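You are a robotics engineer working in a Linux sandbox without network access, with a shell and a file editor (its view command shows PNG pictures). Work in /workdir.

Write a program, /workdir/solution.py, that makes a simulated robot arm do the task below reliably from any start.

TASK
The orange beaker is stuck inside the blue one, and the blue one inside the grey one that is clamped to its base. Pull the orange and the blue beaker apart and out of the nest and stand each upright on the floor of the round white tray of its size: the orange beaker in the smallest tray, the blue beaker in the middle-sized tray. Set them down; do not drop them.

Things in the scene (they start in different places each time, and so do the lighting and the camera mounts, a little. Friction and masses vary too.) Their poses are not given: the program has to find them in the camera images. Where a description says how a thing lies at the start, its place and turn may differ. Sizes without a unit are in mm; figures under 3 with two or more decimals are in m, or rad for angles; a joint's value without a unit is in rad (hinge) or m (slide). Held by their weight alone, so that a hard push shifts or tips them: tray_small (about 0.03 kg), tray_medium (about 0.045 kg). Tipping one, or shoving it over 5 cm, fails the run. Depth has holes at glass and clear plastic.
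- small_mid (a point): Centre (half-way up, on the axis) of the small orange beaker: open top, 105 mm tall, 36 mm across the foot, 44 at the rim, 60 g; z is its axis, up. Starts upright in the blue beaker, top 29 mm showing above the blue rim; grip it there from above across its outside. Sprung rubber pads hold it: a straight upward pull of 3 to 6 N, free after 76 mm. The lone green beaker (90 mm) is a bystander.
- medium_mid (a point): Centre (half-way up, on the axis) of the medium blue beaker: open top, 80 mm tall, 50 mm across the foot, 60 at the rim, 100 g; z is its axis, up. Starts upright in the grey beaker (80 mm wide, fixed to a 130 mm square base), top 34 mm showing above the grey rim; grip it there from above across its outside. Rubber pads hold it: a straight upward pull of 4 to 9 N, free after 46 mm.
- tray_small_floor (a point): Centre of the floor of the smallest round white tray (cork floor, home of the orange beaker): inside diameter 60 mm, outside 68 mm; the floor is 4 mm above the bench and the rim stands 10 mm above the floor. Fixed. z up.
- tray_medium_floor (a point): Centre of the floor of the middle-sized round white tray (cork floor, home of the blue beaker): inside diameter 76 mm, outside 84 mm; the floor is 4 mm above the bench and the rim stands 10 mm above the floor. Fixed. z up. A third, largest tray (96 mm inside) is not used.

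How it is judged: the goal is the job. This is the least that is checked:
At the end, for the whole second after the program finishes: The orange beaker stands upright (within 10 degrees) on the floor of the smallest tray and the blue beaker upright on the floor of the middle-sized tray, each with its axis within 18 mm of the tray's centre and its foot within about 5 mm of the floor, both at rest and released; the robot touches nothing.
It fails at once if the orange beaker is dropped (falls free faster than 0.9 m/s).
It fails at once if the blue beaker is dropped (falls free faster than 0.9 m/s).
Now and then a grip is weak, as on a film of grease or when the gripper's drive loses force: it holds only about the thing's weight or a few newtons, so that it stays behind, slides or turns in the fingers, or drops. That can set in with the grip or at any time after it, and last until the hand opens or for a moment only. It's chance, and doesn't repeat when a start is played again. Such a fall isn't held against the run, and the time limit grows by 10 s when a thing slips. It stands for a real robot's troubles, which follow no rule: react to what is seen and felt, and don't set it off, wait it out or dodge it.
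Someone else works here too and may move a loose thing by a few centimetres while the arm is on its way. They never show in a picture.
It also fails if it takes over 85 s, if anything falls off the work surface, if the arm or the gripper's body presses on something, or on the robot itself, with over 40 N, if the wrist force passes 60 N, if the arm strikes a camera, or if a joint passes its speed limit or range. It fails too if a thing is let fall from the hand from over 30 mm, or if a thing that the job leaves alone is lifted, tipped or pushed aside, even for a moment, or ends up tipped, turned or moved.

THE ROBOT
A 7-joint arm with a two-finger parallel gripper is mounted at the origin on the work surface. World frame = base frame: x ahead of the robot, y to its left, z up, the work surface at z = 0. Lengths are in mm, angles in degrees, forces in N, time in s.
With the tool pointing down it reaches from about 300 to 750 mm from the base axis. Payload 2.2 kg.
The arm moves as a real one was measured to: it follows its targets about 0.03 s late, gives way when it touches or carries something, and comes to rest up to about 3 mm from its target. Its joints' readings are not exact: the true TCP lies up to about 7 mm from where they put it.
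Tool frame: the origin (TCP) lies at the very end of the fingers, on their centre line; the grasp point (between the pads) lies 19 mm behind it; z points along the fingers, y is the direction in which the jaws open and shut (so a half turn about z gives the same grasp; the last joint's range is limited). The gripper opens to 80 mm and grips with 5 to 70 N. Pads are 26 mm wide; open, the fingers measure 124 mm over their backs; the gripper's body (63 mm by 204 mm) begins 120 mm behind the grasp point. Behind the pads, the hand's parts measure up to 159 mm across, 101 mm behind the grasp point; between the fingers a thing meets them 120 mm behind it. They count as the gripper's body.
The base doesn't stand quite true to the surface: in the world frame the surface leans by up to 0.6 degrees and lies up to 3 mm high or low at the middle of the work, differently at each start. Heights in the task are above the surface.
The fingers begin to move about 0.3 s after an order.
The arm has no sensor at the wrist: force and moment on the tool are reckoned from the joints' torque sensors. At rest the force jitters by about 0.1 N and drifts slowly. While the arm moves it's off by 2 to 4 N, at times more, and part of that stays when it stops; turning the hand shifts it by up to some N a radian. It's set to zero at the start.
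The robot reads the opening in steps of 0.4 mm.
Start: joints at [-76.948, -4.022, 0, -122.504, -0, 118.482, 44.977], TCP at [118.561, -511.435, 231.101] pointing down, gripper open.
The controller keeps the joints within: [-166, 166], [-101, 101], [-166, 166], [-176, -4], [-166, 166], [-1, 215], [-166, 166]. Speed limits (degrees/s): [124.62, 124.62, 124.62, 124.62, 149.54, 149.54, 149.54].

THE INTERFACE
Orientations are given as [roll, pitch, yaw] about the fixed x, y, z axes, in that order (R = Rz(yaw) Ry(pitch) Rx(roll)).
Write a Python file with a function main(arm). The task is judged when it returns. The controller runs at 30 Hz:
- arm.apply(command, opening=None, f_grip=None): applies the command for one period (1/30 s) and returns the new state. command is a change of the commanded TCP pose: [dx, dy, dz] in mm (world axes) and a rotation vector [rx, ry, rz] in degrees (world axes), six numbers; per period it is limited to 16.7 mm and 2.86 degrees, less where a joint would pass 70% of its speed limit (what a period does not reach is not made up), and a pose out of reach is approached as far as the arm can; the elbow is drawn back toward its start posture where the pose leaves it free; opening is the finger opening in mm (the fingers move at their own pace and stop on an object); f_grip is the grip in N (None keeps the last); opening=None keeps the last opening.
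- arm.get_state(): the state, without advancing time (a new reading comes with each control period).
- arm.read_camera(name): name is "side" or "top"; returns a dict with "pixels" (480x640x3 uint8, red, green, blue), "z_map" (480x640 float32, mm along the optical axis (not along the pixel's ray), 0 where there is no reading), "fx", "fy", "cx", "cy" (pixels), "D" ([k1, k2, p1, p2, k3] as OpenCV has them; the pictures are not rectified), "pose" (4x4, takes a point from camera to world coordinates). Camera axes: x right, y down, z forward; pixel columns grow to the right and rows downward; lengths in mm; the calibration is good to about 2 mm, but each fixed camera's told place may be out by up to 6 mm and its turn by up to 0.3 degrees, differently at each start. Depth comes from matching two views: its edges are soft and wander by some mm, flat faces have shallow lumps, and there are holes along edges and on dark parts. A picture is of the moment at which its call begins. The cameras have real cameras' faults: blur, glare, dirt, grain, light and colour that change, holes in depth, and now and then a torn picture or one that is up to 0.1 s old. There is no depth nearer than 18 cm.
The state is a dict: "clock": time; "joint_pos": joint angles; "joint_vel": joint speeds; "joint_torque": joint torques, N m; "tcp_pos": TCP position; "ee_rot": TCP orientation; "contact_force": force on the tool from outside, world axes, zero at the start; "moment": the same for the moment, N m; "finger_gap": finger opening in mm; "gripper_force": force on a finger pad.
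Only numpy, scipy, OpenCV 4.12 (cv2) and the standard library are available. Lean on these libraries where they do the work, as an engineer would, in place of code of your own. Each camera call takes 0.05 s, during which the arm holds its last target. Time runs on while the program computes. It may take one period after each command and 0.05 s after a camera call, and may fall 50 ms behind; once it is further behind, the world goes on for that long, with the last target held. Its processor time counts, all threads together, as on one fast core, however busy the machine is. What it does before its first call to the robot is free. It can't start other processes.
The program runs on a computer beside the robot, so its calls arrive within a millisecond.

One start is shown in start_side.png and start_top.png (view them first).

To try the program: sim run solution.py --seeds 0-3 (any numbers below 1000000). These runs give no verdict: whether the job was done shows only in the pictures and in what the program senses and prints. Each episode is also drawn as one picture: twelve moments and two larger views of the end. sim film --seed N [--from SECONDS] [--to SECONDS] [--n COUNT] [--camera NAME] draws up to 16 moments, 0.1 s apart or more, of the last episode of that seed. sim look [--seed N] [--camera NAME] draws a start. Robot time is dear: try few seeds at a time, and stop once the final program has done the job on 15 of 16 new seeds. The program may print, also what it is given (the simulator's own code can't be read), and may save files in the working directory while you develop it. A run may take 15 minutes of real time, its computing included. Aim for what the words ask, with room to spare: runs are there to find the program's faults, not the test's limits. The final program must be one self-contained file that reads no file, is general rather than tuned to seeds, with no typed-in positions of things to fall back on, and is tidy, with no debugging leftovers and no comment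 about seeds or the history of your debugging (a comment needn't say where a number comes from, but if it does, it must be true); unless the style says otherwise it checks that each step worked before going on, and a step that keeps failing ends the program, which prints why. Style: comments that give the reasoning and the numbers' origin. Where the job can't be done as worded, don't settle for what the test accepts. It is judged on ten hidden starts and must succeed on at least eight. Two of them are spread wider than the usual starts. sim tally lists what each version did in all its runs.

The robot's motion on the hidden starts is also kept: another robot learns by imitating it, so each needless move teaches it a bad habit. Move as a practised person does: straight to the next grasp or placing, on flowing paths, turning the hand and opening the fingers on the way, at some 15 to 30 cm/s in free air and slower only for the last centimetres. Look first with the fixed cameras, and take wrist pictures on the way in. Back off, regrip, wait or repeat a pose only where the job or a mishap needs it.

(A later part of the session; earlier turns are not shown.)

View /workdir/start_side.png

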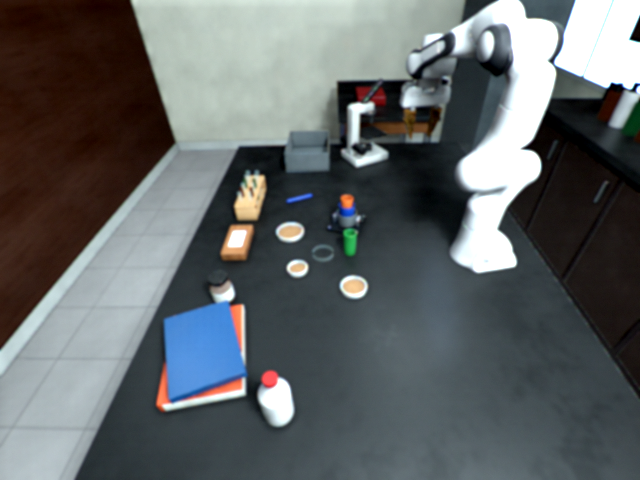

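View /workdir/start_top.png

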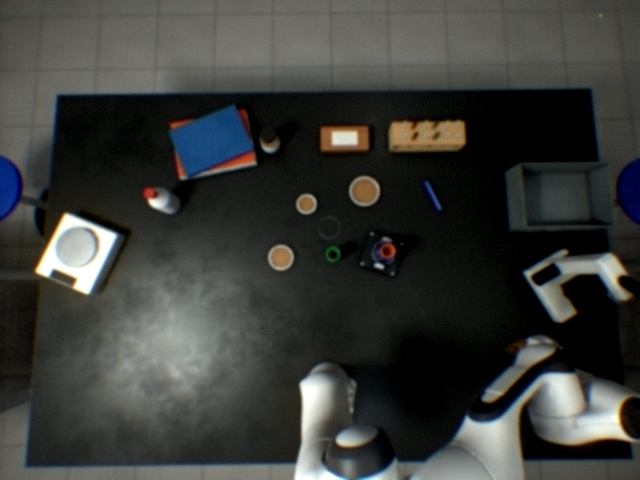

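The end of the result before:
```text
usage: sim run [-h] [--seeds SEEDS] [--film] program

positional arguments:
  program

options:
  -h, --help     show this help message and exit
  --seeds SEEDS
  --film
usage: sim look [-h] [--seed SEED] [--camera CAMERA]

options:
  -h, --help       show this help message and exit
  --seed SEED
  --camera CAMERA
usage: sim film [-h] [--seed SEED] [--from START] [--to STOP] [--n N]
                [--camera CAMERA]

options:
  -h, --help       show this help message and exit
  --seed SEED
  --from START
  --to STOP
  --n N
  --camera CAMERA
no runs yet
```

```bash
cd /workdir; sed -i 's#data/g_%d.pkl.%(int(fr\[.top.\]\[0\]\[.pose.\]\[0,3\]\*1000)%1000000)#data/g_%d.pkl'"'"'%time.time_ns()#' dev/grab.py; cat dev/grab.py; time sim run dev/grab.py --seeds 0-3; ls -la data pics
```

```text
import numpy as np, pickle, time, os
def main(arm):
    s=arm.get_state()
    fr={'top':[], 'side':[]}
    for i in range(4):
        for n in fr: fr[n].append(arm.read_camera(n))
    k=len([f for f in os.listdir('data') if f.startswith('g')])
    pickle.dump((s,fr),open('data/g_%d.pkl'%time.time_ns(),'wb'))
    print(s)
    for n in fr:
        print(n,{k:v for k,v in fr[n][0].items() if k not in('pixels','z_map')})
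seed 0: ran (1.7 s)
  peaks (forces smoothed over 0.04 s; joint_speed as a share of its limit): {'wrist_N': 0.05, 'joint_speed': 0.0}
  printed:
    {'clock': 0.0, 'joint_pos': array([-7.69491568e+01, -4.06218295e+00,  2.79170822e-03, -1.22609467e+02,
            4.40816126e-05,  1.18469715e+02,  4.49789341e+01]), 'joint_vel': array([-0.06484446,  0.00967995, -0.05565497,  0.04268524,  0.01265256,
            0.08238695,  0.02671209]), 'joint_torque': array([ -0.07257497, -27.69906754,  -0.09087734,  23.42718619,
             0.55148884,   2.65836152,  -0.03926736]), 'tcp_pos': array([ 118.40273854, -510.67817123,  230.59400896]), 'ee_rot': array([ 1.79999839e+02,  7.75681886e-02, -7.69481406e+01]), 'contact_force': array([0., 0., 0.]), 'moment': array([-0.00186037, -0.00120336, -0.00279829]), 'gripper_force': 0.0, 'finger_gap': 80.39600000000002}
    top {'fx': 351.73333333333335, 'fy': 351.73333333333335, 'cx': 324.14000000000004, 'cy': 235.20666666666668, 'D': array([0., 0., 0., 0., 0.]), 'pose': array([[-7.32716999e-03, -9.90854581e-01,  1.34734969e-01,
             3.64703039e+02],
           [-9.99966512e-01,  7.75147904e-03,  2.62488578e-03,
             5.71790428e-01],
           [-3.64527539e-03, -1.34711224e-01, -9.90878195e-01,
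             1.20655559e+03],
           [ 0.00000000e+00,  0.00000000e+00,  0.00000000e+00,
             1.00000000e+00]])}
    side {'fx': 335.14285714285717, 'fy': 335.14285714285717, 'cx': 330.92857142857144, 'cy': 247.21428571428572, 'D': array([-0.0305,  0.    ,  0.    ,  0.    ,  0.    ]), 'pose': array([[-9.99326475e-01, -3.35656806e-02,  1.48304456e-02,
             5.02641039e+02],
           [-3.27860782e-02,  6.35159737e-01, -7.71684639e-01,
             8.87448859e+02],
           [ 1.64824182e-02, -7.71651122e-01, -6.35832428e-01,
             8.00141356e+02],
           [ 0.00000000e+00,  0.00000000e+00,  0.00000000e+00,
             1.00000000e+00]])}
seed 1: ran (1.7 s)
  peaks (forces smoothed over 0.04 s; joint_speed as a share of its limit): {'wrist_N': 0.07, 'joint_speed': 0.0}
  printed:
    {'clock': 0.0, 'joint_pos': array([-7.69480375e+01, -4.06101238e+00,  7.19528093e-04, -1.22610509e+02,
            4.96362218e-04,  1.18472701e+02,  4.49767169e+01]), 'joint_vel': array([-0.0550335 ,  0.02700951,  0.07050556,  0.09908561,  0.0648431 ,
            0.0676363 ,  0.00629167]), 'joint_torque': array([  0.19751478, -27.77331533,   0.20924862,  23.44387391,
             0.58978322,   2.66386835,  -0.04111088]), 'tcp_pos': array([ 118.39780053, -510.68597167,  230.57941704]), 'ee_rot': array([-1.79999614e+02,  7.67955848e-02, -7.69470864e+01]), 'contact_force': array([0., 0., 0.]), 'moment': array([ 0.00276138, -0.00631792,  0.00186922]), 'gripper_force': 0.0, 'finger_gap': 80.39600000000002}
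    top {'fx': 351.73333333333335, 'fy': 351.73333333333335, 'cx': 324.14000000000004, 'cy': 235.20666666666668, 'D': array([0., 0., 0., 0., 0.]), 'pose': array([[-2.00171087e-02, -9.90556164e-01,  1.35638496e-01,
             3.57141006e+02],
           [-9.99795409e-01,  2.02265373e-02,  1.65939460e-04,
             1.85320517e+01],
           [-2.90786945e-03, -1.35607424e-01, -9.90758382e-01,
             1.22616446e+03],
           [ 0.00000000e+00,  0.00000000e+00,  0.00000000e+00,
             1.00000000e+00]])}
    side {'fx': 335.14285714285717, 'fy': 335.14285714285717, 'cx': 330.92857142857144, 'cy': 247.21428571428572, 'D': array([-0.0305,  0.    ,  0.    ,  0.    ,  0.    ]), 'pose': array([[-9.99963131e-01,  5.67576206e-03,  6.44382768e-03,
             5.08752017e+02],
           [-1.35212196e-03,  6.36979394e-01, -7.70879643e-01,
             9.06660110e+02],
           [-8.47991488e-03, -7.70859934e-01, -6.36948234e-01,
             8.06442803e+02],
           [ 0.00000000e+00,  0.00000000e+00,  0.00000000e+00,
             1.00000000e+00]])}
seed 2: ran (1.7 s)
  peaks (forces smoothed over 0.04 s; joint_speed as a share of its limit): {'wrist_N': 0.04, 'joint_speed': 0.0}
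  printed:
    {'clock': 0.0, 'joint_pos': array([-7.69465378e+01, -4.06113220e+00,  2.29679975e-03, -1.22609587e+02,
           -8.99157539e-04,  1.18473578e+02,  4.49774686e+01]), 'joint_vel': array([ 0.04553699,  0.02759543,  0.04972915, -0.00528881,  0.03896727,
            0.02190146,  0.01119008]), 'joint_torque': array([ -0.13768057, -27.67115661,  -0.19826488,  23.43275733,
             0.56077752,   2.66288929,  -0.07972122]), 'tcp_pos': array([ 118.42214521, -510.69244895,  230.58932061]), 'ee_rot': array([ 1.79999047e+02,  7.48768366e-02, -7.69441000e+01]), 'contact_force': array([0., 0., 0.]), 'moment': array([ 0.00069544,  0.00362818, -0.00197604]), 'gripper_force': 0.0, 'finger_gap': 80.39600000000002}
    top {'fx': 351.73333333333335, 'fy': 351.73333333333335, 'cx': 324.14000000000004, 'cy': 235.20666666666668, 'D': array([0., 0., 0., 0., 0.]), 'pose': array([[ 1.44519367e-02, -9.89894943e-01,  1.41064326e-01,
             3.56254505e+02],
           [-9.99695813e-01, -1.71243780e-02, -1.77493102e-02,
             2.62824461e+01],
           [ 1.99855913e-02, -1.40764904e-01, -9.89841309e-01,
             1.22952460e+03],
           [ 0.00000000e+00,  0.00000000e+00,  0.00000000e+00,
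             1.00000000e+00]])}
    side {'fx': 335.14285714285717, 'fy': 335.14285714285717, 'cx': 330.92857142857144, 'cy': 247.21428571428572, 'D': array([-0.0305,  0.    ,  0.    ,  0.    ,  0.    ]), 'pose': array([[-9.99110514e-01, -2.76097256e-02,  3.18729318e-02,
             4.96884469e+02],
           [-4.21657596e-02,  6.45537486e-01, -7.62563704e-01,
             9.04380962e+02],
           [ 4.79002319e-04, -7.63229360e-01, -6.46127475e-01,
             8.34342214e+02],
           [ 0.00000000e+00,  0.00000000e+00,  0.00000000e+00,
             1.00000000e+00]])}
seed 3: ran (1.7 s)
  peaks (forces smoothed over 0.04 s; joint_speed as a share of its limit): {'wrist_N': 0.06, 'joint_speed': 0.0}
  printed:
    {'clock': 0.0, 'joint_pos': array([-7.69475973e+01, -4.06120995e+00,  2.33967558e-03, -1.22609656e+02,
            1.73245584e-03,  1.18472080e+02,  4.49778200e+01]), 'joint_vel': array([ 0.00417295, -0.02730953,  0.00898275, -0.08533591, -0.00337342,
           -0.04801932,  0.01499562]), 'joint_torque': array([ -0.29866043, -27.8096767 ,  -0.39350243,  23.35902448,
             0.5536298 ,   2.67209874,  -0.0291839 ]), 'tcp_pos': array([ 118.42155499, -510.68382012,  230.58718354]), 'ee_rot': array([-1.79998645e+02,  7.63661623e-02, -7.69467227e+01]), 'contact_force': array([0., 0., 0.]), 'moment': array([-0.00183782, -0.0025549 , -0.00390689]), 'gripper_force': 0.0, 'finger_gap': 80.39600000000002}
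    top {'fx': 351.73333333333335, 'fy': 351.73333333333335, 'cx': 324.14000000000004, 'cy': 235.20666666666668, 'D': array([0., 0., 0., 0., 0.]), 'pose': array([[ 2.33844474e-02, -9.92618317e-01,  1.19004392e-01,
             3.59247229e+02],
           [-9.99674043e-01, -2.19970099e-02,  1.29591030e-02,
             1.44786848e+01],
           [-1.02457022e-02, -1.19268643e-01, -9.92809154e-01,
             1.22739785e+03],
           [ 0.00000000e+00,  0.00000000e+00,  0.00000000e+00,
             1.00000000e+00]])}
    side {'fx': 335.14285714285717, 'fy': 335.14285714285717, 'cx': 330.92857142857144, 'cy': 247.21428571428572, 'D': array([-0.0305,  0.    ,  0.    ,  0.    ,  0.    ]), 'pose': array([[-9.99553371e-01, -1.59172090e-02,  2.52923228e-02,
             4.74176737e+02],
           [-2.97469165e-02,  6.10950172e-01, -7.91109985e-01,
             9.13460551e+02],
           [-2.86008602e-03, -7.91509020e-01, -6.11150792e-01,
             7.93208570e+02],
           [ 0.00000000e+00,  0.00000000e+00,  0.00000000e+00,
             1.00000000e+00]])}
4 run
data:
total 67224
drwxr-xr-x 2 agent agent     4096 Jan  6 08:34 .
drwxr-xr-x 5 agent agent     4096 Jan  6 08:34 ..
-rw-r--r-- 1 agent agent 17207112 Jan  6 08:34 g_1799224469455525492.pkl
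-rw-r--r-- 1 agent agent 17207112 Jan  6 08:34 g_1799224469548843068.pkl
-rw-r--r-- 1 agent agent 17207112 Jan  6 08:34 g_1799224469617728258.pkl
-rw-r--r-- 1 agent agent 17207112 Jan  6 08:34 g_1799224469809601735.pkl

pics:
total 8
drwxr-xr-x 2 agent agent 4096 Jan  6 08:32 .
drwxr-xr-x 5 agent agent 4096 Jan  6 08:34 ..

real	0m9.929s
user	0m0.026s
sys	0m0.004s
```

```bash
cd /workdir; cat > dev/v.py <<'E'
import pickle,glob,numpy as np,cv2
def cloud(c):
    K=np.array([[c['fx'],0,c['cx']],[0,c['fy'],c['cy']],[0,0,1]])
    u,v=np.meshgrid(np.arange(640.),np.arange(480.))
    n=cv2.undistortPoints(np.stack([u,v],-1).reshape(-1,1,2),K,c['D']).reshape(480,640,2)
    p=np.dstack([n,np.ones((480,640))])*c['z_map'][...,None]
    return p@c['pose'][:3,:3].T+c['pose'][:3,3]
for cam,(x0,x1,y0,y1) in (('top',(230,450,150,320)),('side',(230,450,160,330))):
  rows=[]
  for f in sorted(glob.glob('data/g_*')):
    s,fr=pickle.load(open(f,'rb'))
    c=fr[cam][0]
    z=cloud(c)[...,2]
    zi=cv2.applyColorMap(np.clip((z+15)*255/170,0,255).astype(np.uint8),cv2.COLORMAP_TURBO); zi[c['z_map']==0]=0
    rows.append(cv2.resize(np.hstack([c['pixels'][y0:y1,x0:x1,::-1],zi[y0:y1,x0:x1]]),None,fx=4,fy=4,interpolation=cv2.INTER_NEAREST))
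  cv2.imwrite(f'pics/{cam}a.png',np.vstack(rows[:2]));cv2.imwrite(f'pics/{cam}b.png',np.vstack(rows[2:4]))
E
python3 dev/v.py
```

View /workdir/pics/topa.png

View /workdir/pics/sidea.png

View /workdir/pics/topb.png

View /workdir/pics/sideb.png

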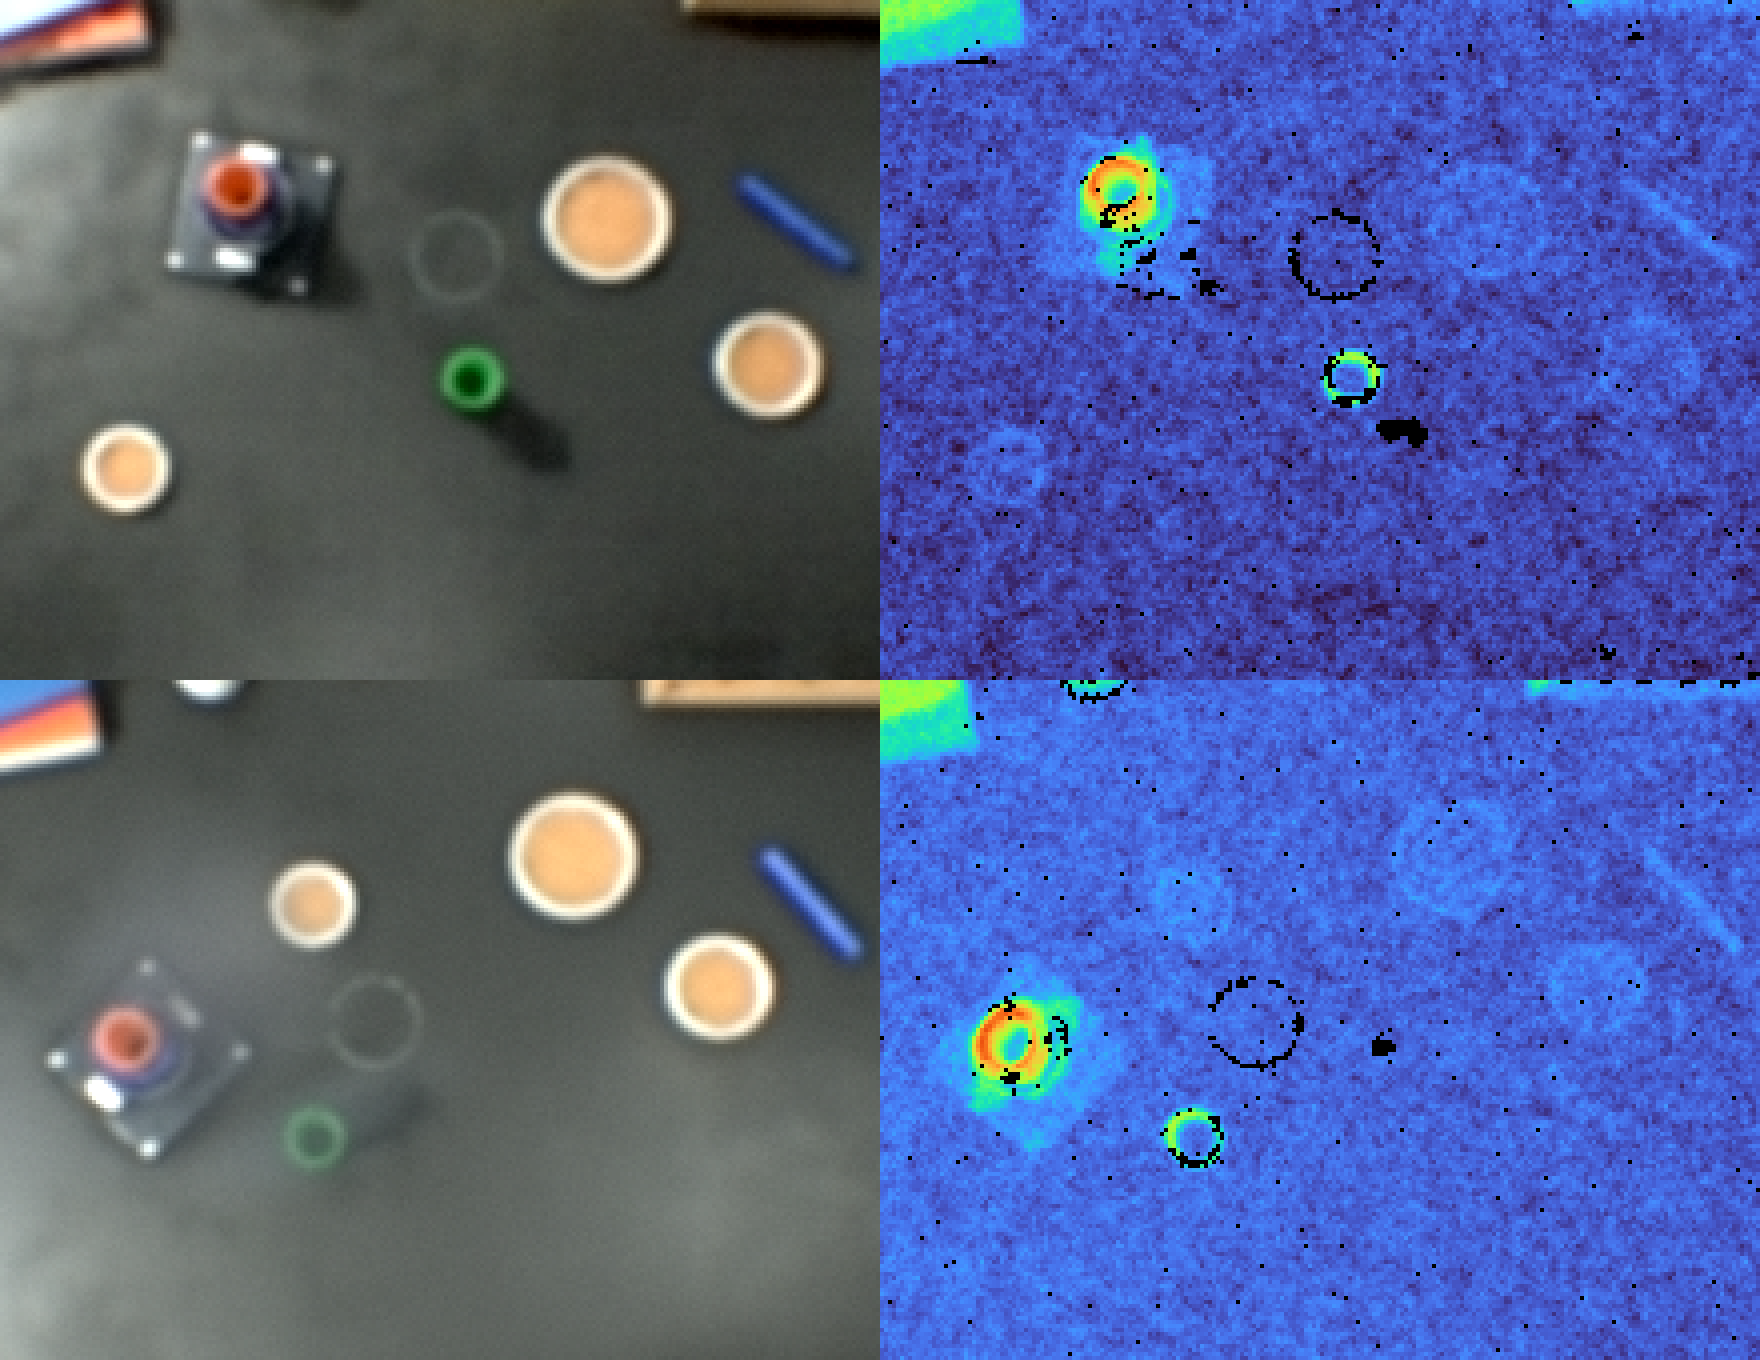

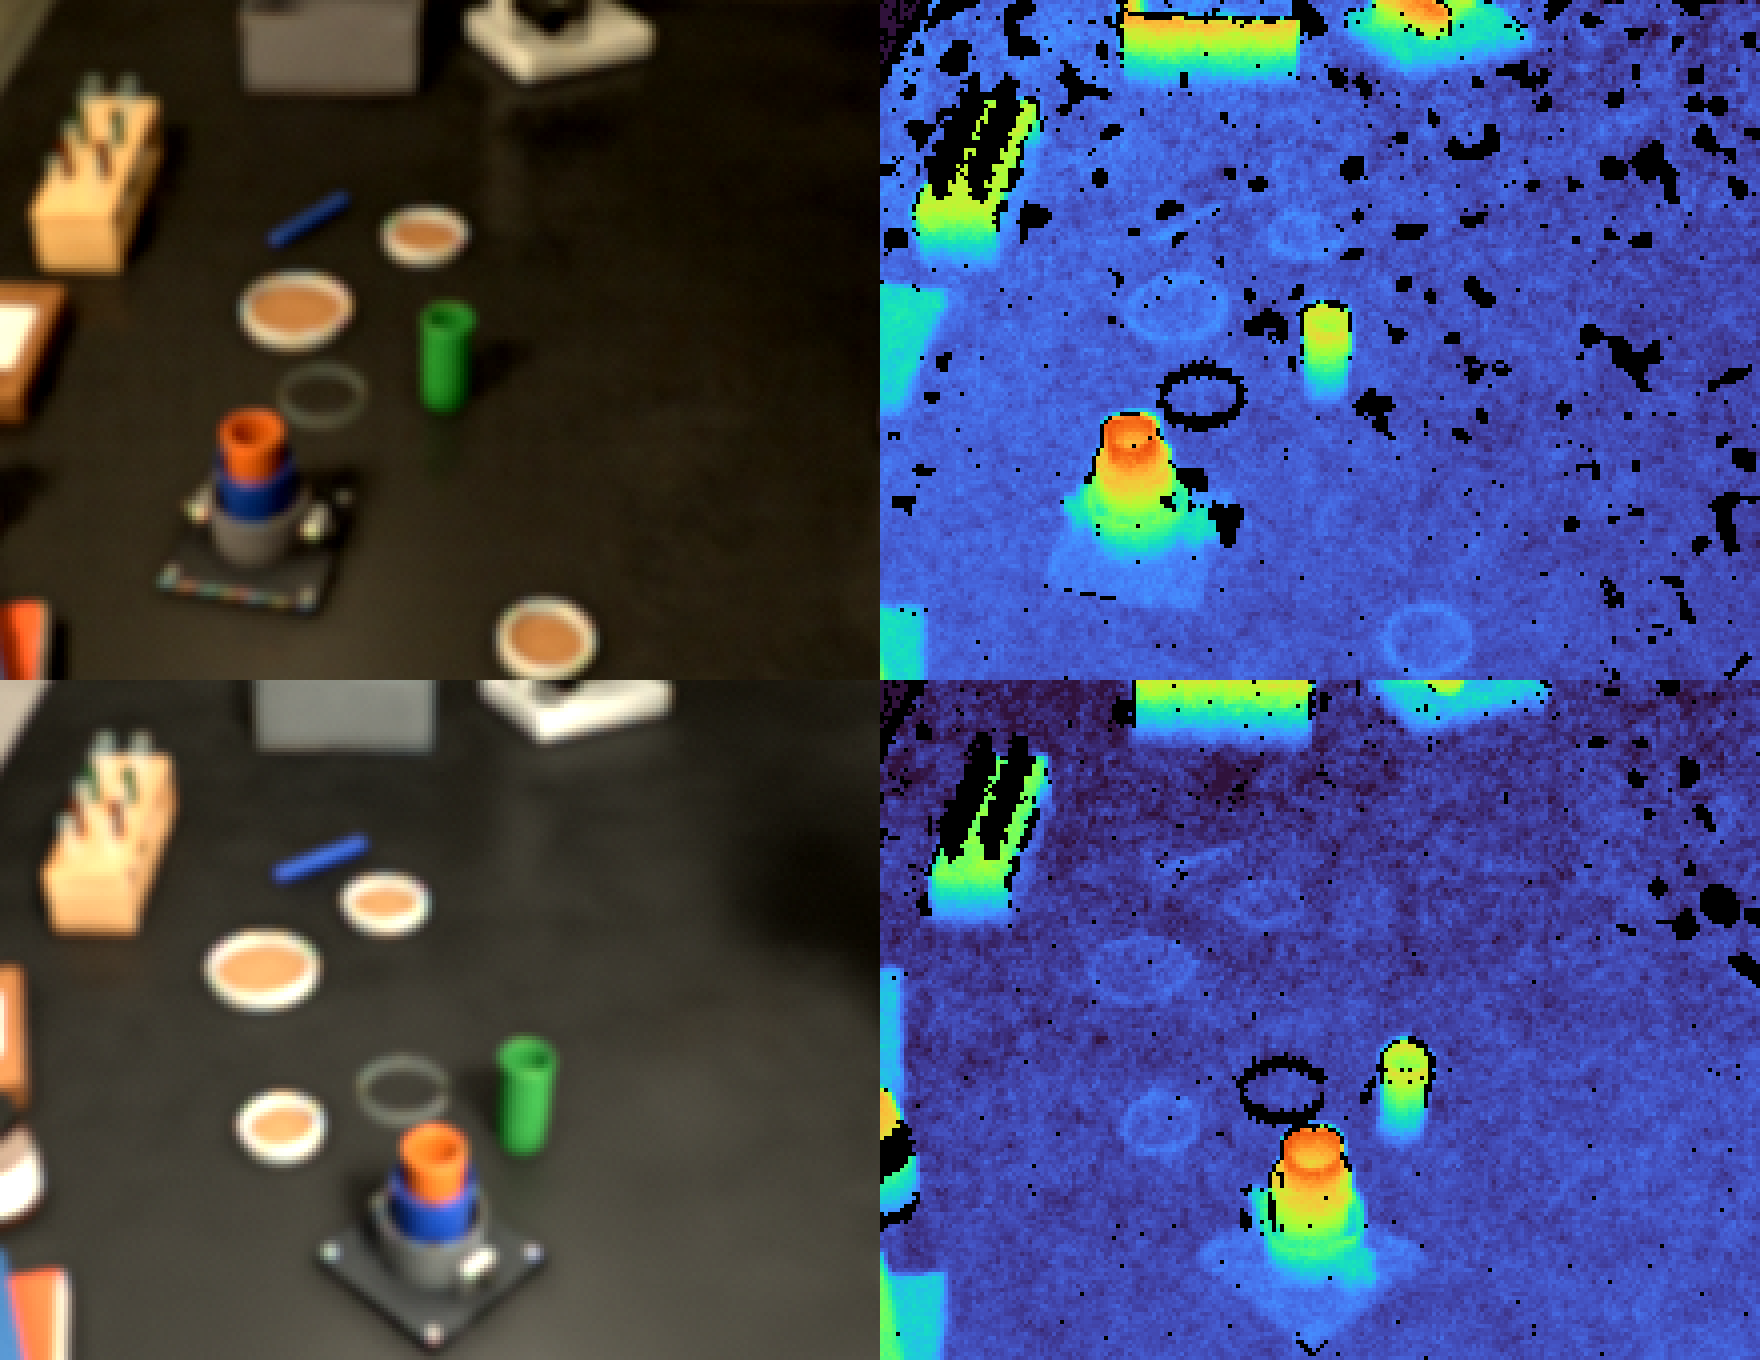

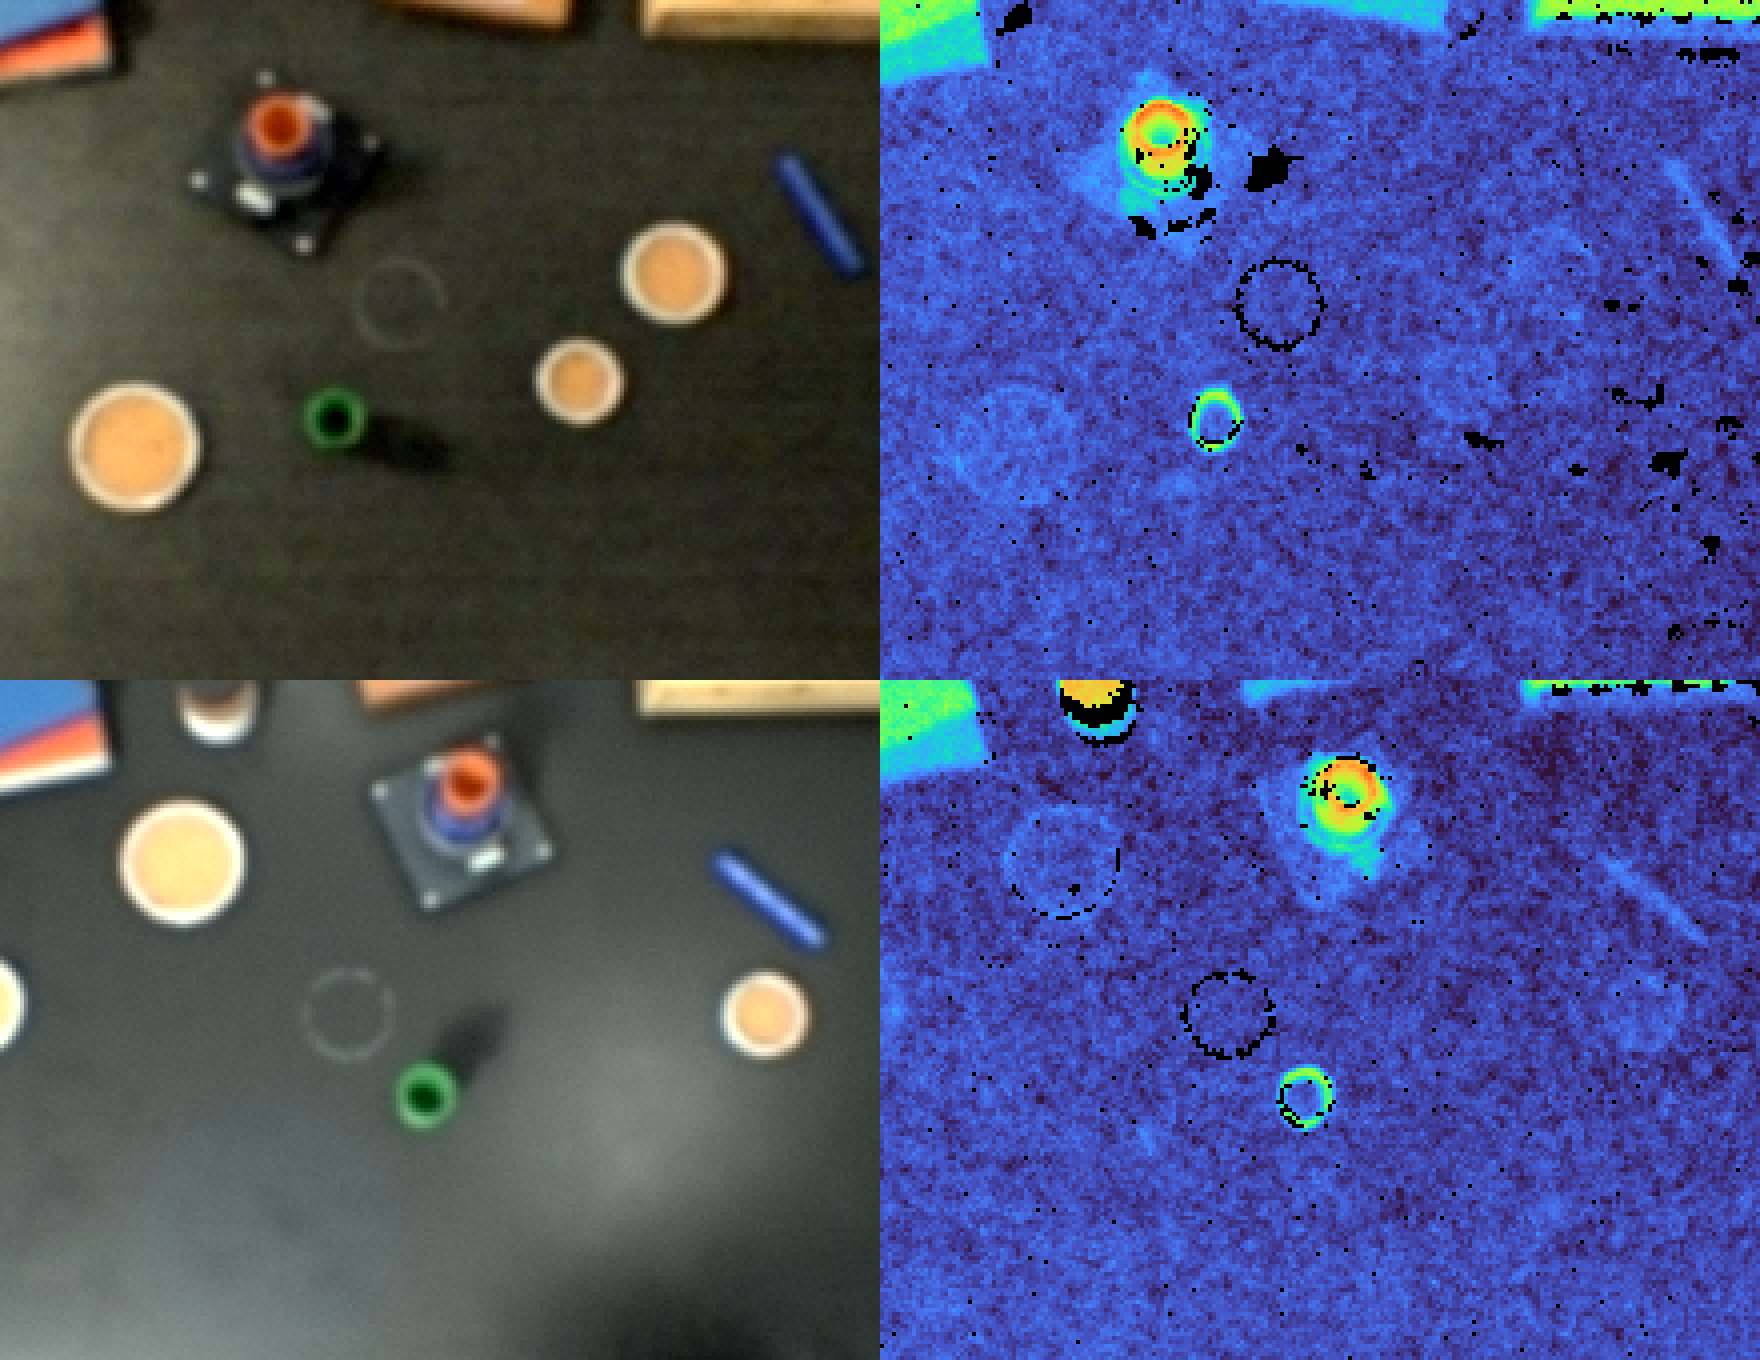

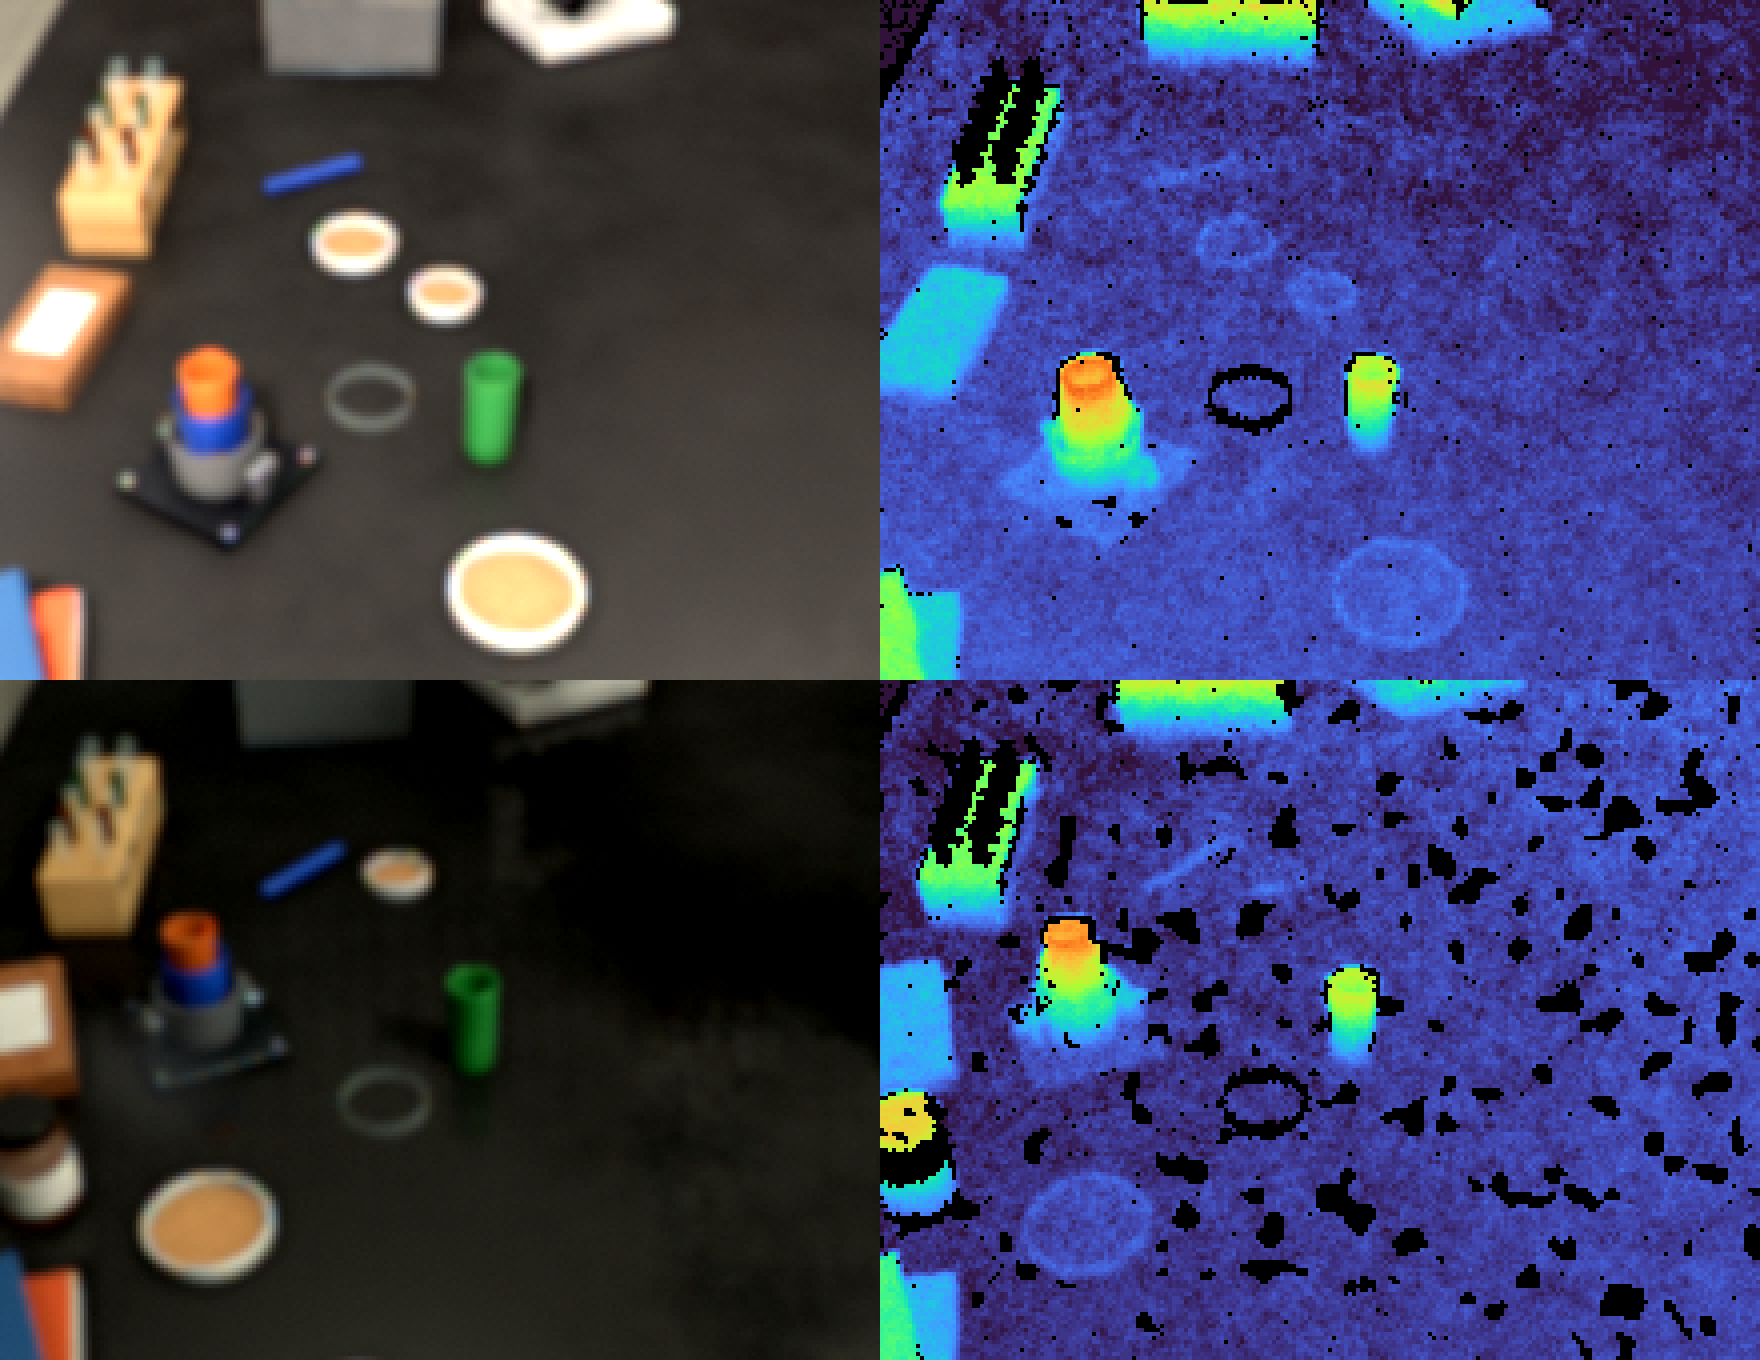

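```bash
cd /workdir; cat > dev/pc.py <<'E'
import pickle,glob,numpy as np,cv2
def rays(c):
    K=np.array([[c['fx'],0,c['cx']],[0,c['fy'],c['cy']],[0,0,1]])
    u,v=np.meshgrid(np.arange(640.),np.arange(480.))
    n=cv2.undistortPoints(np.stack([u,v],-1).reshape(-1,1,2),K,c['D']).reshape(480,640,2)
    return np.dstack([n,np.ones((480,640))])@c['pose'][:3,:3].T
def cloud(c): return rays(c)*c['z_map'][...,None]+c['pose'][:3,3]
def plane(P,c):
    m=(c['z_map']>0)&(P[...,0]>250)&(P[...,0]<750)&(abs(P[...,1])<400)&(abs(P[...,2])<25)
    p=P[m][::5];A=np.c_[p[:,0]-500,p[:,1],np.ones(len(p))];k=np.ones(len(p),bool)
    for t in (12,8,6,6):
        w=np.linalg.lstsq(A[k],p[k,2],rcond=None)[0];k=abs(A@w-p[:,2])<t
    return w,np.std((A@w-p[:,2])[k])
def simple(c):
    P=cloud(c);w,sd=plane(P,c);R=rays(c);o=c['pose'][:3,3]
    h=P[...,2]-(w[0]*(P[...,0]-500)+w[1]*P[...,1]+w[2]);ok=c['z_map']>0
    im=c['pixels'].astype(float);r,g,b=im.transpose(2,0,1)
    def at(hh):
        t=(hh+w[0]*(o[0]-500)+w[1]*o[1]+w[2]-o[2])/(R[...,2]-w[0]*R[...,0]-w[1]*R[...,1]);return o+R*t[...,None]
    Q=at(14);work=(Q[...,0]>250)&(Q[...,0]<750)&(abs(Q[...,1])<450)
    m=(work&(r>np.percentile(r[work],50)+70)).astype(np.uint8)
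    n,l,st,_=cv2.connectedComponentsWithStats(m);trays=[]
    for i in range(1,n):
        if st[i,4]<100 or st[i,4]>1500:continue
        k=l==i
        if np.median(h[k&ok])>15 or np.median((r-b)[k])<25: continue
        q=Q[k][:,:2];trays.append((np.round(q.mean(0),1),np.round(4*np.sqrt(np.linalg.eigvalsh(np.cov(q.T))),1)))
    k=work&ok&(h>85)&(h<150)&(r>1.4*g)&(r>1.4*b)&(P[...,0]<720)&(abs(P[...,1])<330)
    return w,sd,sorted(trays,key=lambda t:t[1].sum()),P[k],h[k]
if __name__=='__main__':
  for f in sorted(glob.glob('data/g_*')):
    s,fr=pickle.load(open(f,'rb'))
    for cam in fr:
      for c in fr[cam][:2]:
        w,sd,t,p,h=simple(c)
        print(cam,np.degrees(w[:2]).round(2),w[2].round(1),sd.round(1),[(a.tolist(),b.tolist()) for a,b in t],np.median(p,0).round(1),np.percentile(h,[50,90,98]).round(1))
    print()
E
python3 dev/pc.py
python3 - <<'E'
import pickle,glob,cv2,numpy as np
o=[]
for f in sorted(glob.glob('/workdir/data/g_*')):
    s,fr=pickle.load(open(f,'rb'));o.append(cv2.resize(fr['side'][0]['pixels'][40:170,370:480,::-1],None,fx=4,fy=4,interpolation=cv2.INTER_CUBIC))
cv2.imwrite('/workdir/pics/a.png',np.hstack(o))
E
```

View /workdir/pics/a.png

```text
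top [ 0.63 -0.09] -1.0 3.0 [([391.5, 246.9], [76.3, 77.3]), ([493.0, -307.8], [90.1, 91.9]), ([618.3, -167.4], [109.5, 111.8])] [620.3 149.2 101.7] [101.6 111.2 117.8]
top [ 0.56 -0.06] -1.1 3.0 [([391.5, 246.9], [76.5, 76.7]), ([493.1, -307.8], [90.1, 91.7]), ([618.5, -167.5], [110.0, 111.7])] [620.6 149.3 101.3] [101.5 113.  117. ]
side [ 0.61 -0.12] 2.0 2.4 [([392.0, 254.9], [72.5, 83.5]), ([492.4, -293.0], [87.0, 114.0]), ([616.7, -153.8], [108.9, 131.1])] [616.3 157.6 110.5] [107.7 116.9 119.9]
side [ 0.63 -0.2 ] 2.3 2.5 [([392.0, 254.8], [72.4, 83.5]), ([492.3, -291.7], [86.0, 112.9]), ([616.6, -153.4], [108.7, 129.2])] [616.9 157.7 109.8] [106.6 116.3 119.2]

top [0.  0.4] 6.1 2.9 [([628.9, 59.0], [73.3, 74.4]), ([554.6, -287.8], [90.2, 92.8]), ([670.2, -166.2], [108.4, 112.1])] [507.2 213.8 113.3] [105.8 113.5 116. ]
top [0.03 0.38] 6.1 3.0 [([628.8, 59.0], [73.5, 74.4]), ([554.6, -287.8], [90.1, 93.0]), ([670.1, -166.1], [108.4, 112.2])] [507.7 213.6 113. ] [105.5 114.7 117.4]
side [-0.2   0.39] -2.3 2.4 [([622.2, 63.8], [74.4, 92.3]), ([549.0, -279.6], [92.1, 115.5]), ([663.7, -158.5], [110.7, 131.8])] [493.3 199.  106.6] [107.5 119.2 121.8]
side [-0.26  0.42] -2.5 2.5 [([622.3, 63.6], [74.4, 92.4]), ([549.0, -280.1], [92.1, 115.6]), ([663.8, -159.1], [110.9, 131.6])] [493.4 200.7 106.3] [107.2 117.5 120.3]

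top [0.3  0.42] -1.2 3.0 [([498.9, -171.8], [73.5, 76.2]), ([596.5, -256.5], [90.3, 92.6]), ([435.8, 214.5], [113.5, 113.8])] [698.6  90.9  99.7] [ 99.2 112.2 117.3]
top [0.29 0.42] -1.0 3.0 [([498.8, -171.9], [73.2, 76.4]), ([596.6, -256.4], [90.1, 92.6]), ([435.9, 214.5], [113.0, 113.9])] [698.   91.5 101.2] [100.8 111.8 114.8]
side [0.36 0.54] -3.1 2.5 [([502.3, -157.8], [75.3, 95.5]), ([598.4, -242.2], [91.5, 117.9]), ([438.2, 222.7], [111.2, 123.0])] [690.9  99.  105.5] [106.8 116.  117.8]
side [0.36 0.51] -3.1 2.5 [([502.2, -157.8], [75.2, 95.0]), ([598.4, -242.0], [91.5, 117.8]), ([438.2, 222.6], [111.2, 122.6])] [691.7  99.4 105.8] [106.9 114.9 119.2]

top [-0.47  0.31] -2.3 3.0 [([523.4, -318.8], [73.3, 76.5]), ([545.6, 373.5], [91.8, 94.0]), ([670.6, 189.7], [110.7, 112.8])] [703.4 -67.8  98.1] [102.3 111.9 118.7]
top [-0.53  0.29] -2.5 3.0 [([523.4, -318.8], [72.5, 76.2]), ([545.7, 373.4], [91.0, 93.2]), ([670.7, 189.7], [110.4, 112.3])] [702.7 -63.3  94.4] [ 98.9 109.1 111.2]
side [-0.42 -0.1 ] -5.3 2.6 [([525.2, -327.1], [72.0, 90.7]), ([549.6, 362.7], [88.4, 95.4]), ([673.8, 180.9], [107.1, 118.4])] [704.6 -60.  103.3] [110.1 117.8 120.3]
side [-0.52 -0.06] -5.5 2.6 [([525.4, -327.5], [72.9, 92.0]), ([549.6, 362.7], [88.0, 94.8]), ([673.7, 180.5], [107.2, 118.7])] [704.1 -63.4 103. ] [110.4 118.4 121.9]
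```

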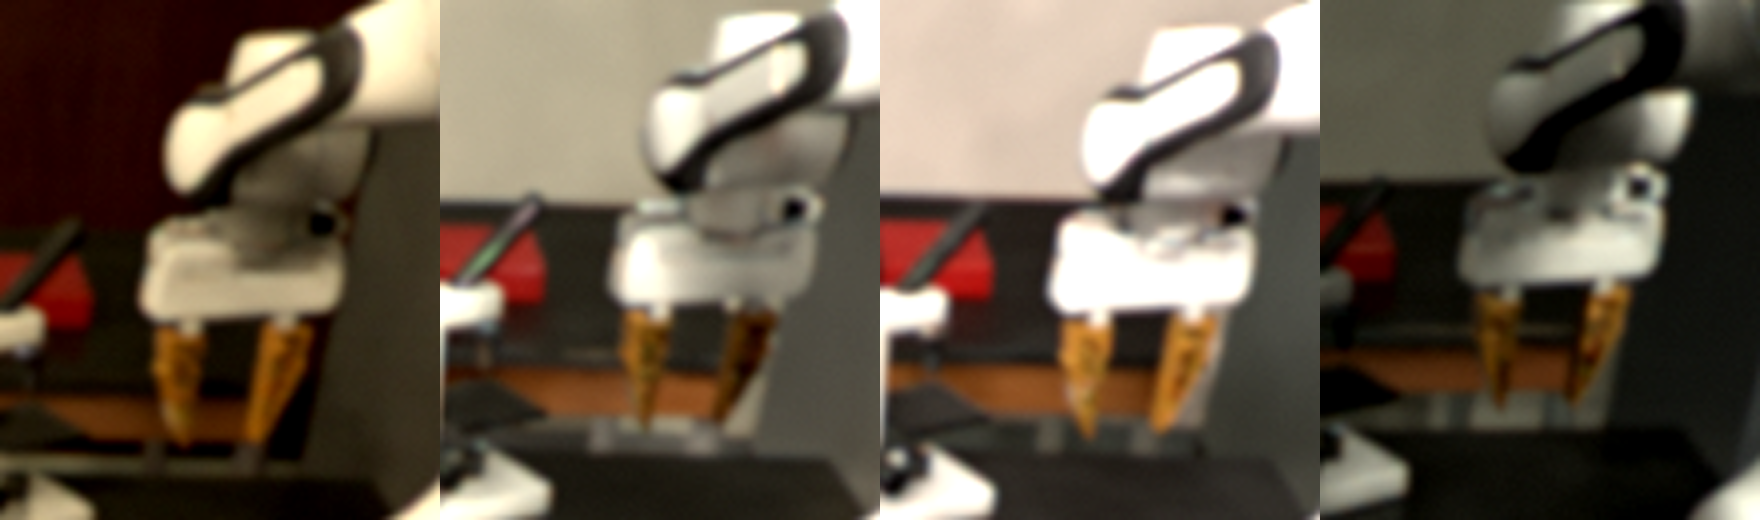

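```bash
cd /workdir; cat > dev/ex.py <<'E'
import numpy as np, pickle, time, cv2
from scipy.spatial.transform import Rotation as Rot
exec(open('dev/pc.py').read().split("if __name__")[0])
def main(arm):
    log=[];pics=[]
    s=arm.get_state();cmd=np.r_[s['tcp_pos'],s['ee_rot'][2]]
    tag=['']
    def step(d,**k):
        nonlocal s
        s=arm.apply([d[0],d[1],d[2],0,0,d[3]],**k);cmd[:]+=d;log.append((tag[0],cmd.copy(),s))
    def move(t,T,**k):
        d=np.array(t,float)-cmd;n=int(T*30);u=np.linspace(0,1,n+1);u=3*u**2-2*u**3
        for a in np.diff(u): step(d*a,**k)
    def wait(T,**k): move(cmd,T,**k)
    def snap(n):
        pics.append((n,arm.get_state(),arm.read_camera('side'),arm.read_camera('top')))
    snap('start')
    w,sd,t,p,h=simple(pics[0][3]); w2,_,t2,p2,h2=simple(pics[0][2])
    nest=np.median(p[:,:2],0); tr=[a[0] for a in t]
    nest[0]+=(t2[0][0][0]-t[0][0][0])/2
    off=np.array([t2[0][0][0]-t[0][0][0],t2[0][0][1]-t[0][0][1]-6])/2; nest[1]+=off[1]
    wm=(w+w2)/2; B=lambda q: wm[0]*(q[0]-500)+wm[1]*q[1]+wm[2]*.6
    yaw=YAW
    for name,top,H,T,free in (('o',119,105,tr[0]+off,76),('b',90,80,tr[1]+off,46)):
        z=B(nest)+top
        tag[0]=name+'go';move([*nest,z+50,yaw],3.5 if name=='o' else 2,opening=80);wait(.3);snap(name+'hover')
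        move([*nest,z+10,yaw],.6);wait(.2);snap(name+'near')
        tag[0]=name+'down';move([*nest,z-20,yaw],.6);wait(.2);snap(name+'open')
        tag[0]=name+'close';wait(1.5,opening=0,f_grip=30);snap(name+'shut')
        tag[0]=name+'pull';move([*nest,z+100,yaw],1.8);wait(.3);snap(name+'up')
        tag[0]=name+'carry';move([*T,z+100,yaw],2);wait(.2);snap(name+'over')
        zz=B(T)+4+H-20
        tag[0]=name+'lower';move([*T,zz+15,yaw],1);wait(.2);snap(name+'low')
        tag[0]=name+'touch';f0=s['contact_force'][2]
        for i in range(45):
            step(np.array([0,0,-.7,0]))
            if s['contact_force'][2]-f0>8:break
        wait(.3);snap(name+'set')
        tag[0]=name+'rel';wait(1,opening=80)
        tag[0]=name+'rise';move([*T,z+60,yaw],1);snap(name+'done')
    pickle.dump((log,pics),open('data/e_%d.pkl'%time.time_ns(),'wb'))
YAW=-60
E
sim run dev/ex.py --seeds 0; sed -i 's/^YAW=.*/YAW=0/' dev/ex.py;  sim run dev/ex.py --seeds 3; ls pics
```

```text
seed 0: stopped at 30.98 s: the program stopped with an error, or used up its computing time (30.98 s, 0.15 s of it while the program computed)
  peaks (forces smoothed over 0.04 s; joint_speed as a share of its limit): {'wrist_N': 41.86, 'joint_speed': 0.3}
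  printed:
    Traceback (most recent call last):
      File "/workdir/dev/ex.py", line 41, in main
        pickle.dump((log,pics),open('data/e_%d.pkl'%time.time_ns(),'wb'))
        ~~~~~~~~~~~^^^^^^^^^^^^^^^^^^^^^^^^^^^^^^^^^^^^^^^^^^^^^^^^^^^^^^
    OSError: [Errno 27] File too large
seed 0 drawn, picture: /workdir/pics/film_5_0.png
1 run
seed 3: stopped at 31.83 s: the program stopped with an error, or used up its computing time (31.83 s, 0.17 s of it while the program computed)
  peaks (forces smoothed over 0.04 s; joint_speed as a share of its limit): {'wrist_N': 10.58, 'joint_speed': 0.29}; upsets: ['tray_small was moved 25 mm at 3.2 s']
  printed:
    Traceback (most recent call last):
      File "/workdir/dev/ex.py", line 41, in main
        pickle.dump((log,pics),open('data/e_%d.pkl'%time.time_ns(),'wb'))
        ~~~~~~~~~~~^^^^^^^^^^^^^^^^^^^^^^^^^^^^^^^^^^^^^^^^^^^^^^^^^^^^^^
    OSError: [Errno 27] File too large
seed 3 drawn, picture: /workdir/pics/film_6_3.png
1 run
a.png
film_5_0.png
film_6_3.png
sidea.png
sideb.png
topa.png
topb.png
```

View /workdir/pics/film_5_0.png

```bash
cd /workdir; ls -la data; python3 - <<'E'
import pickle,glob,pickletools
for f in sorted(glob.glob('data/e_*')):
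    try: pickle.load(open(f,'rb'))
    except Exception as e: print(e)
E
```

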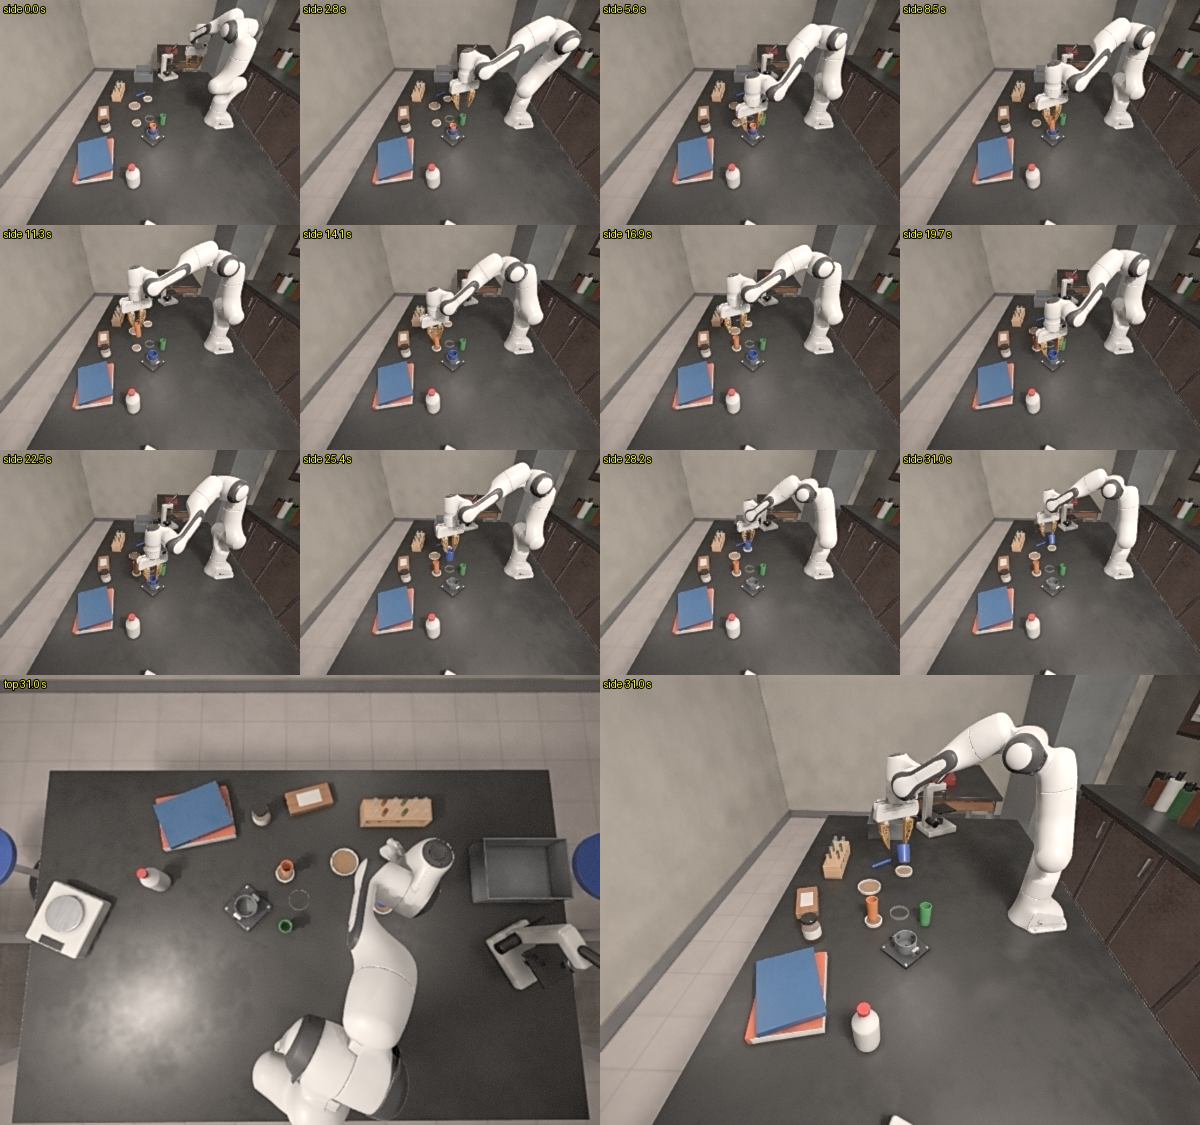

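```text
total 198296
drwxr-xr-x 2 agent agent     4096 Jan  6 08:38 .
drwxr-xr-x 5 agent agent     4096 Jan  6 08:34 ..
-rw-r--r-- 1 agent agent 67108864 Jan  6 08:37 e_1799224636771685525.pkl
-rw-r--r-- 1 agent agent 67108864 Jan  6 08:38 e_1799224700987152786.pkl
-rw-r--r-- 1 agent agent 17207112 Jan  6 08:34 g_1799224469455525492.pkl
-rw-r--r-- 1 agent agent 17207112 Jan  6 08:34 g_1799224469548843068.pkl
-rw-r--r-- 1 agent agent 17207112 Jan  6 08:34 g_1799224469617728258.pkl
-rw-r--r-- 1 agent agent 17207112 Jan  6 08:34 g_1799224469809601735.pkl
pickle data was truncated
pickle data was truncated
```

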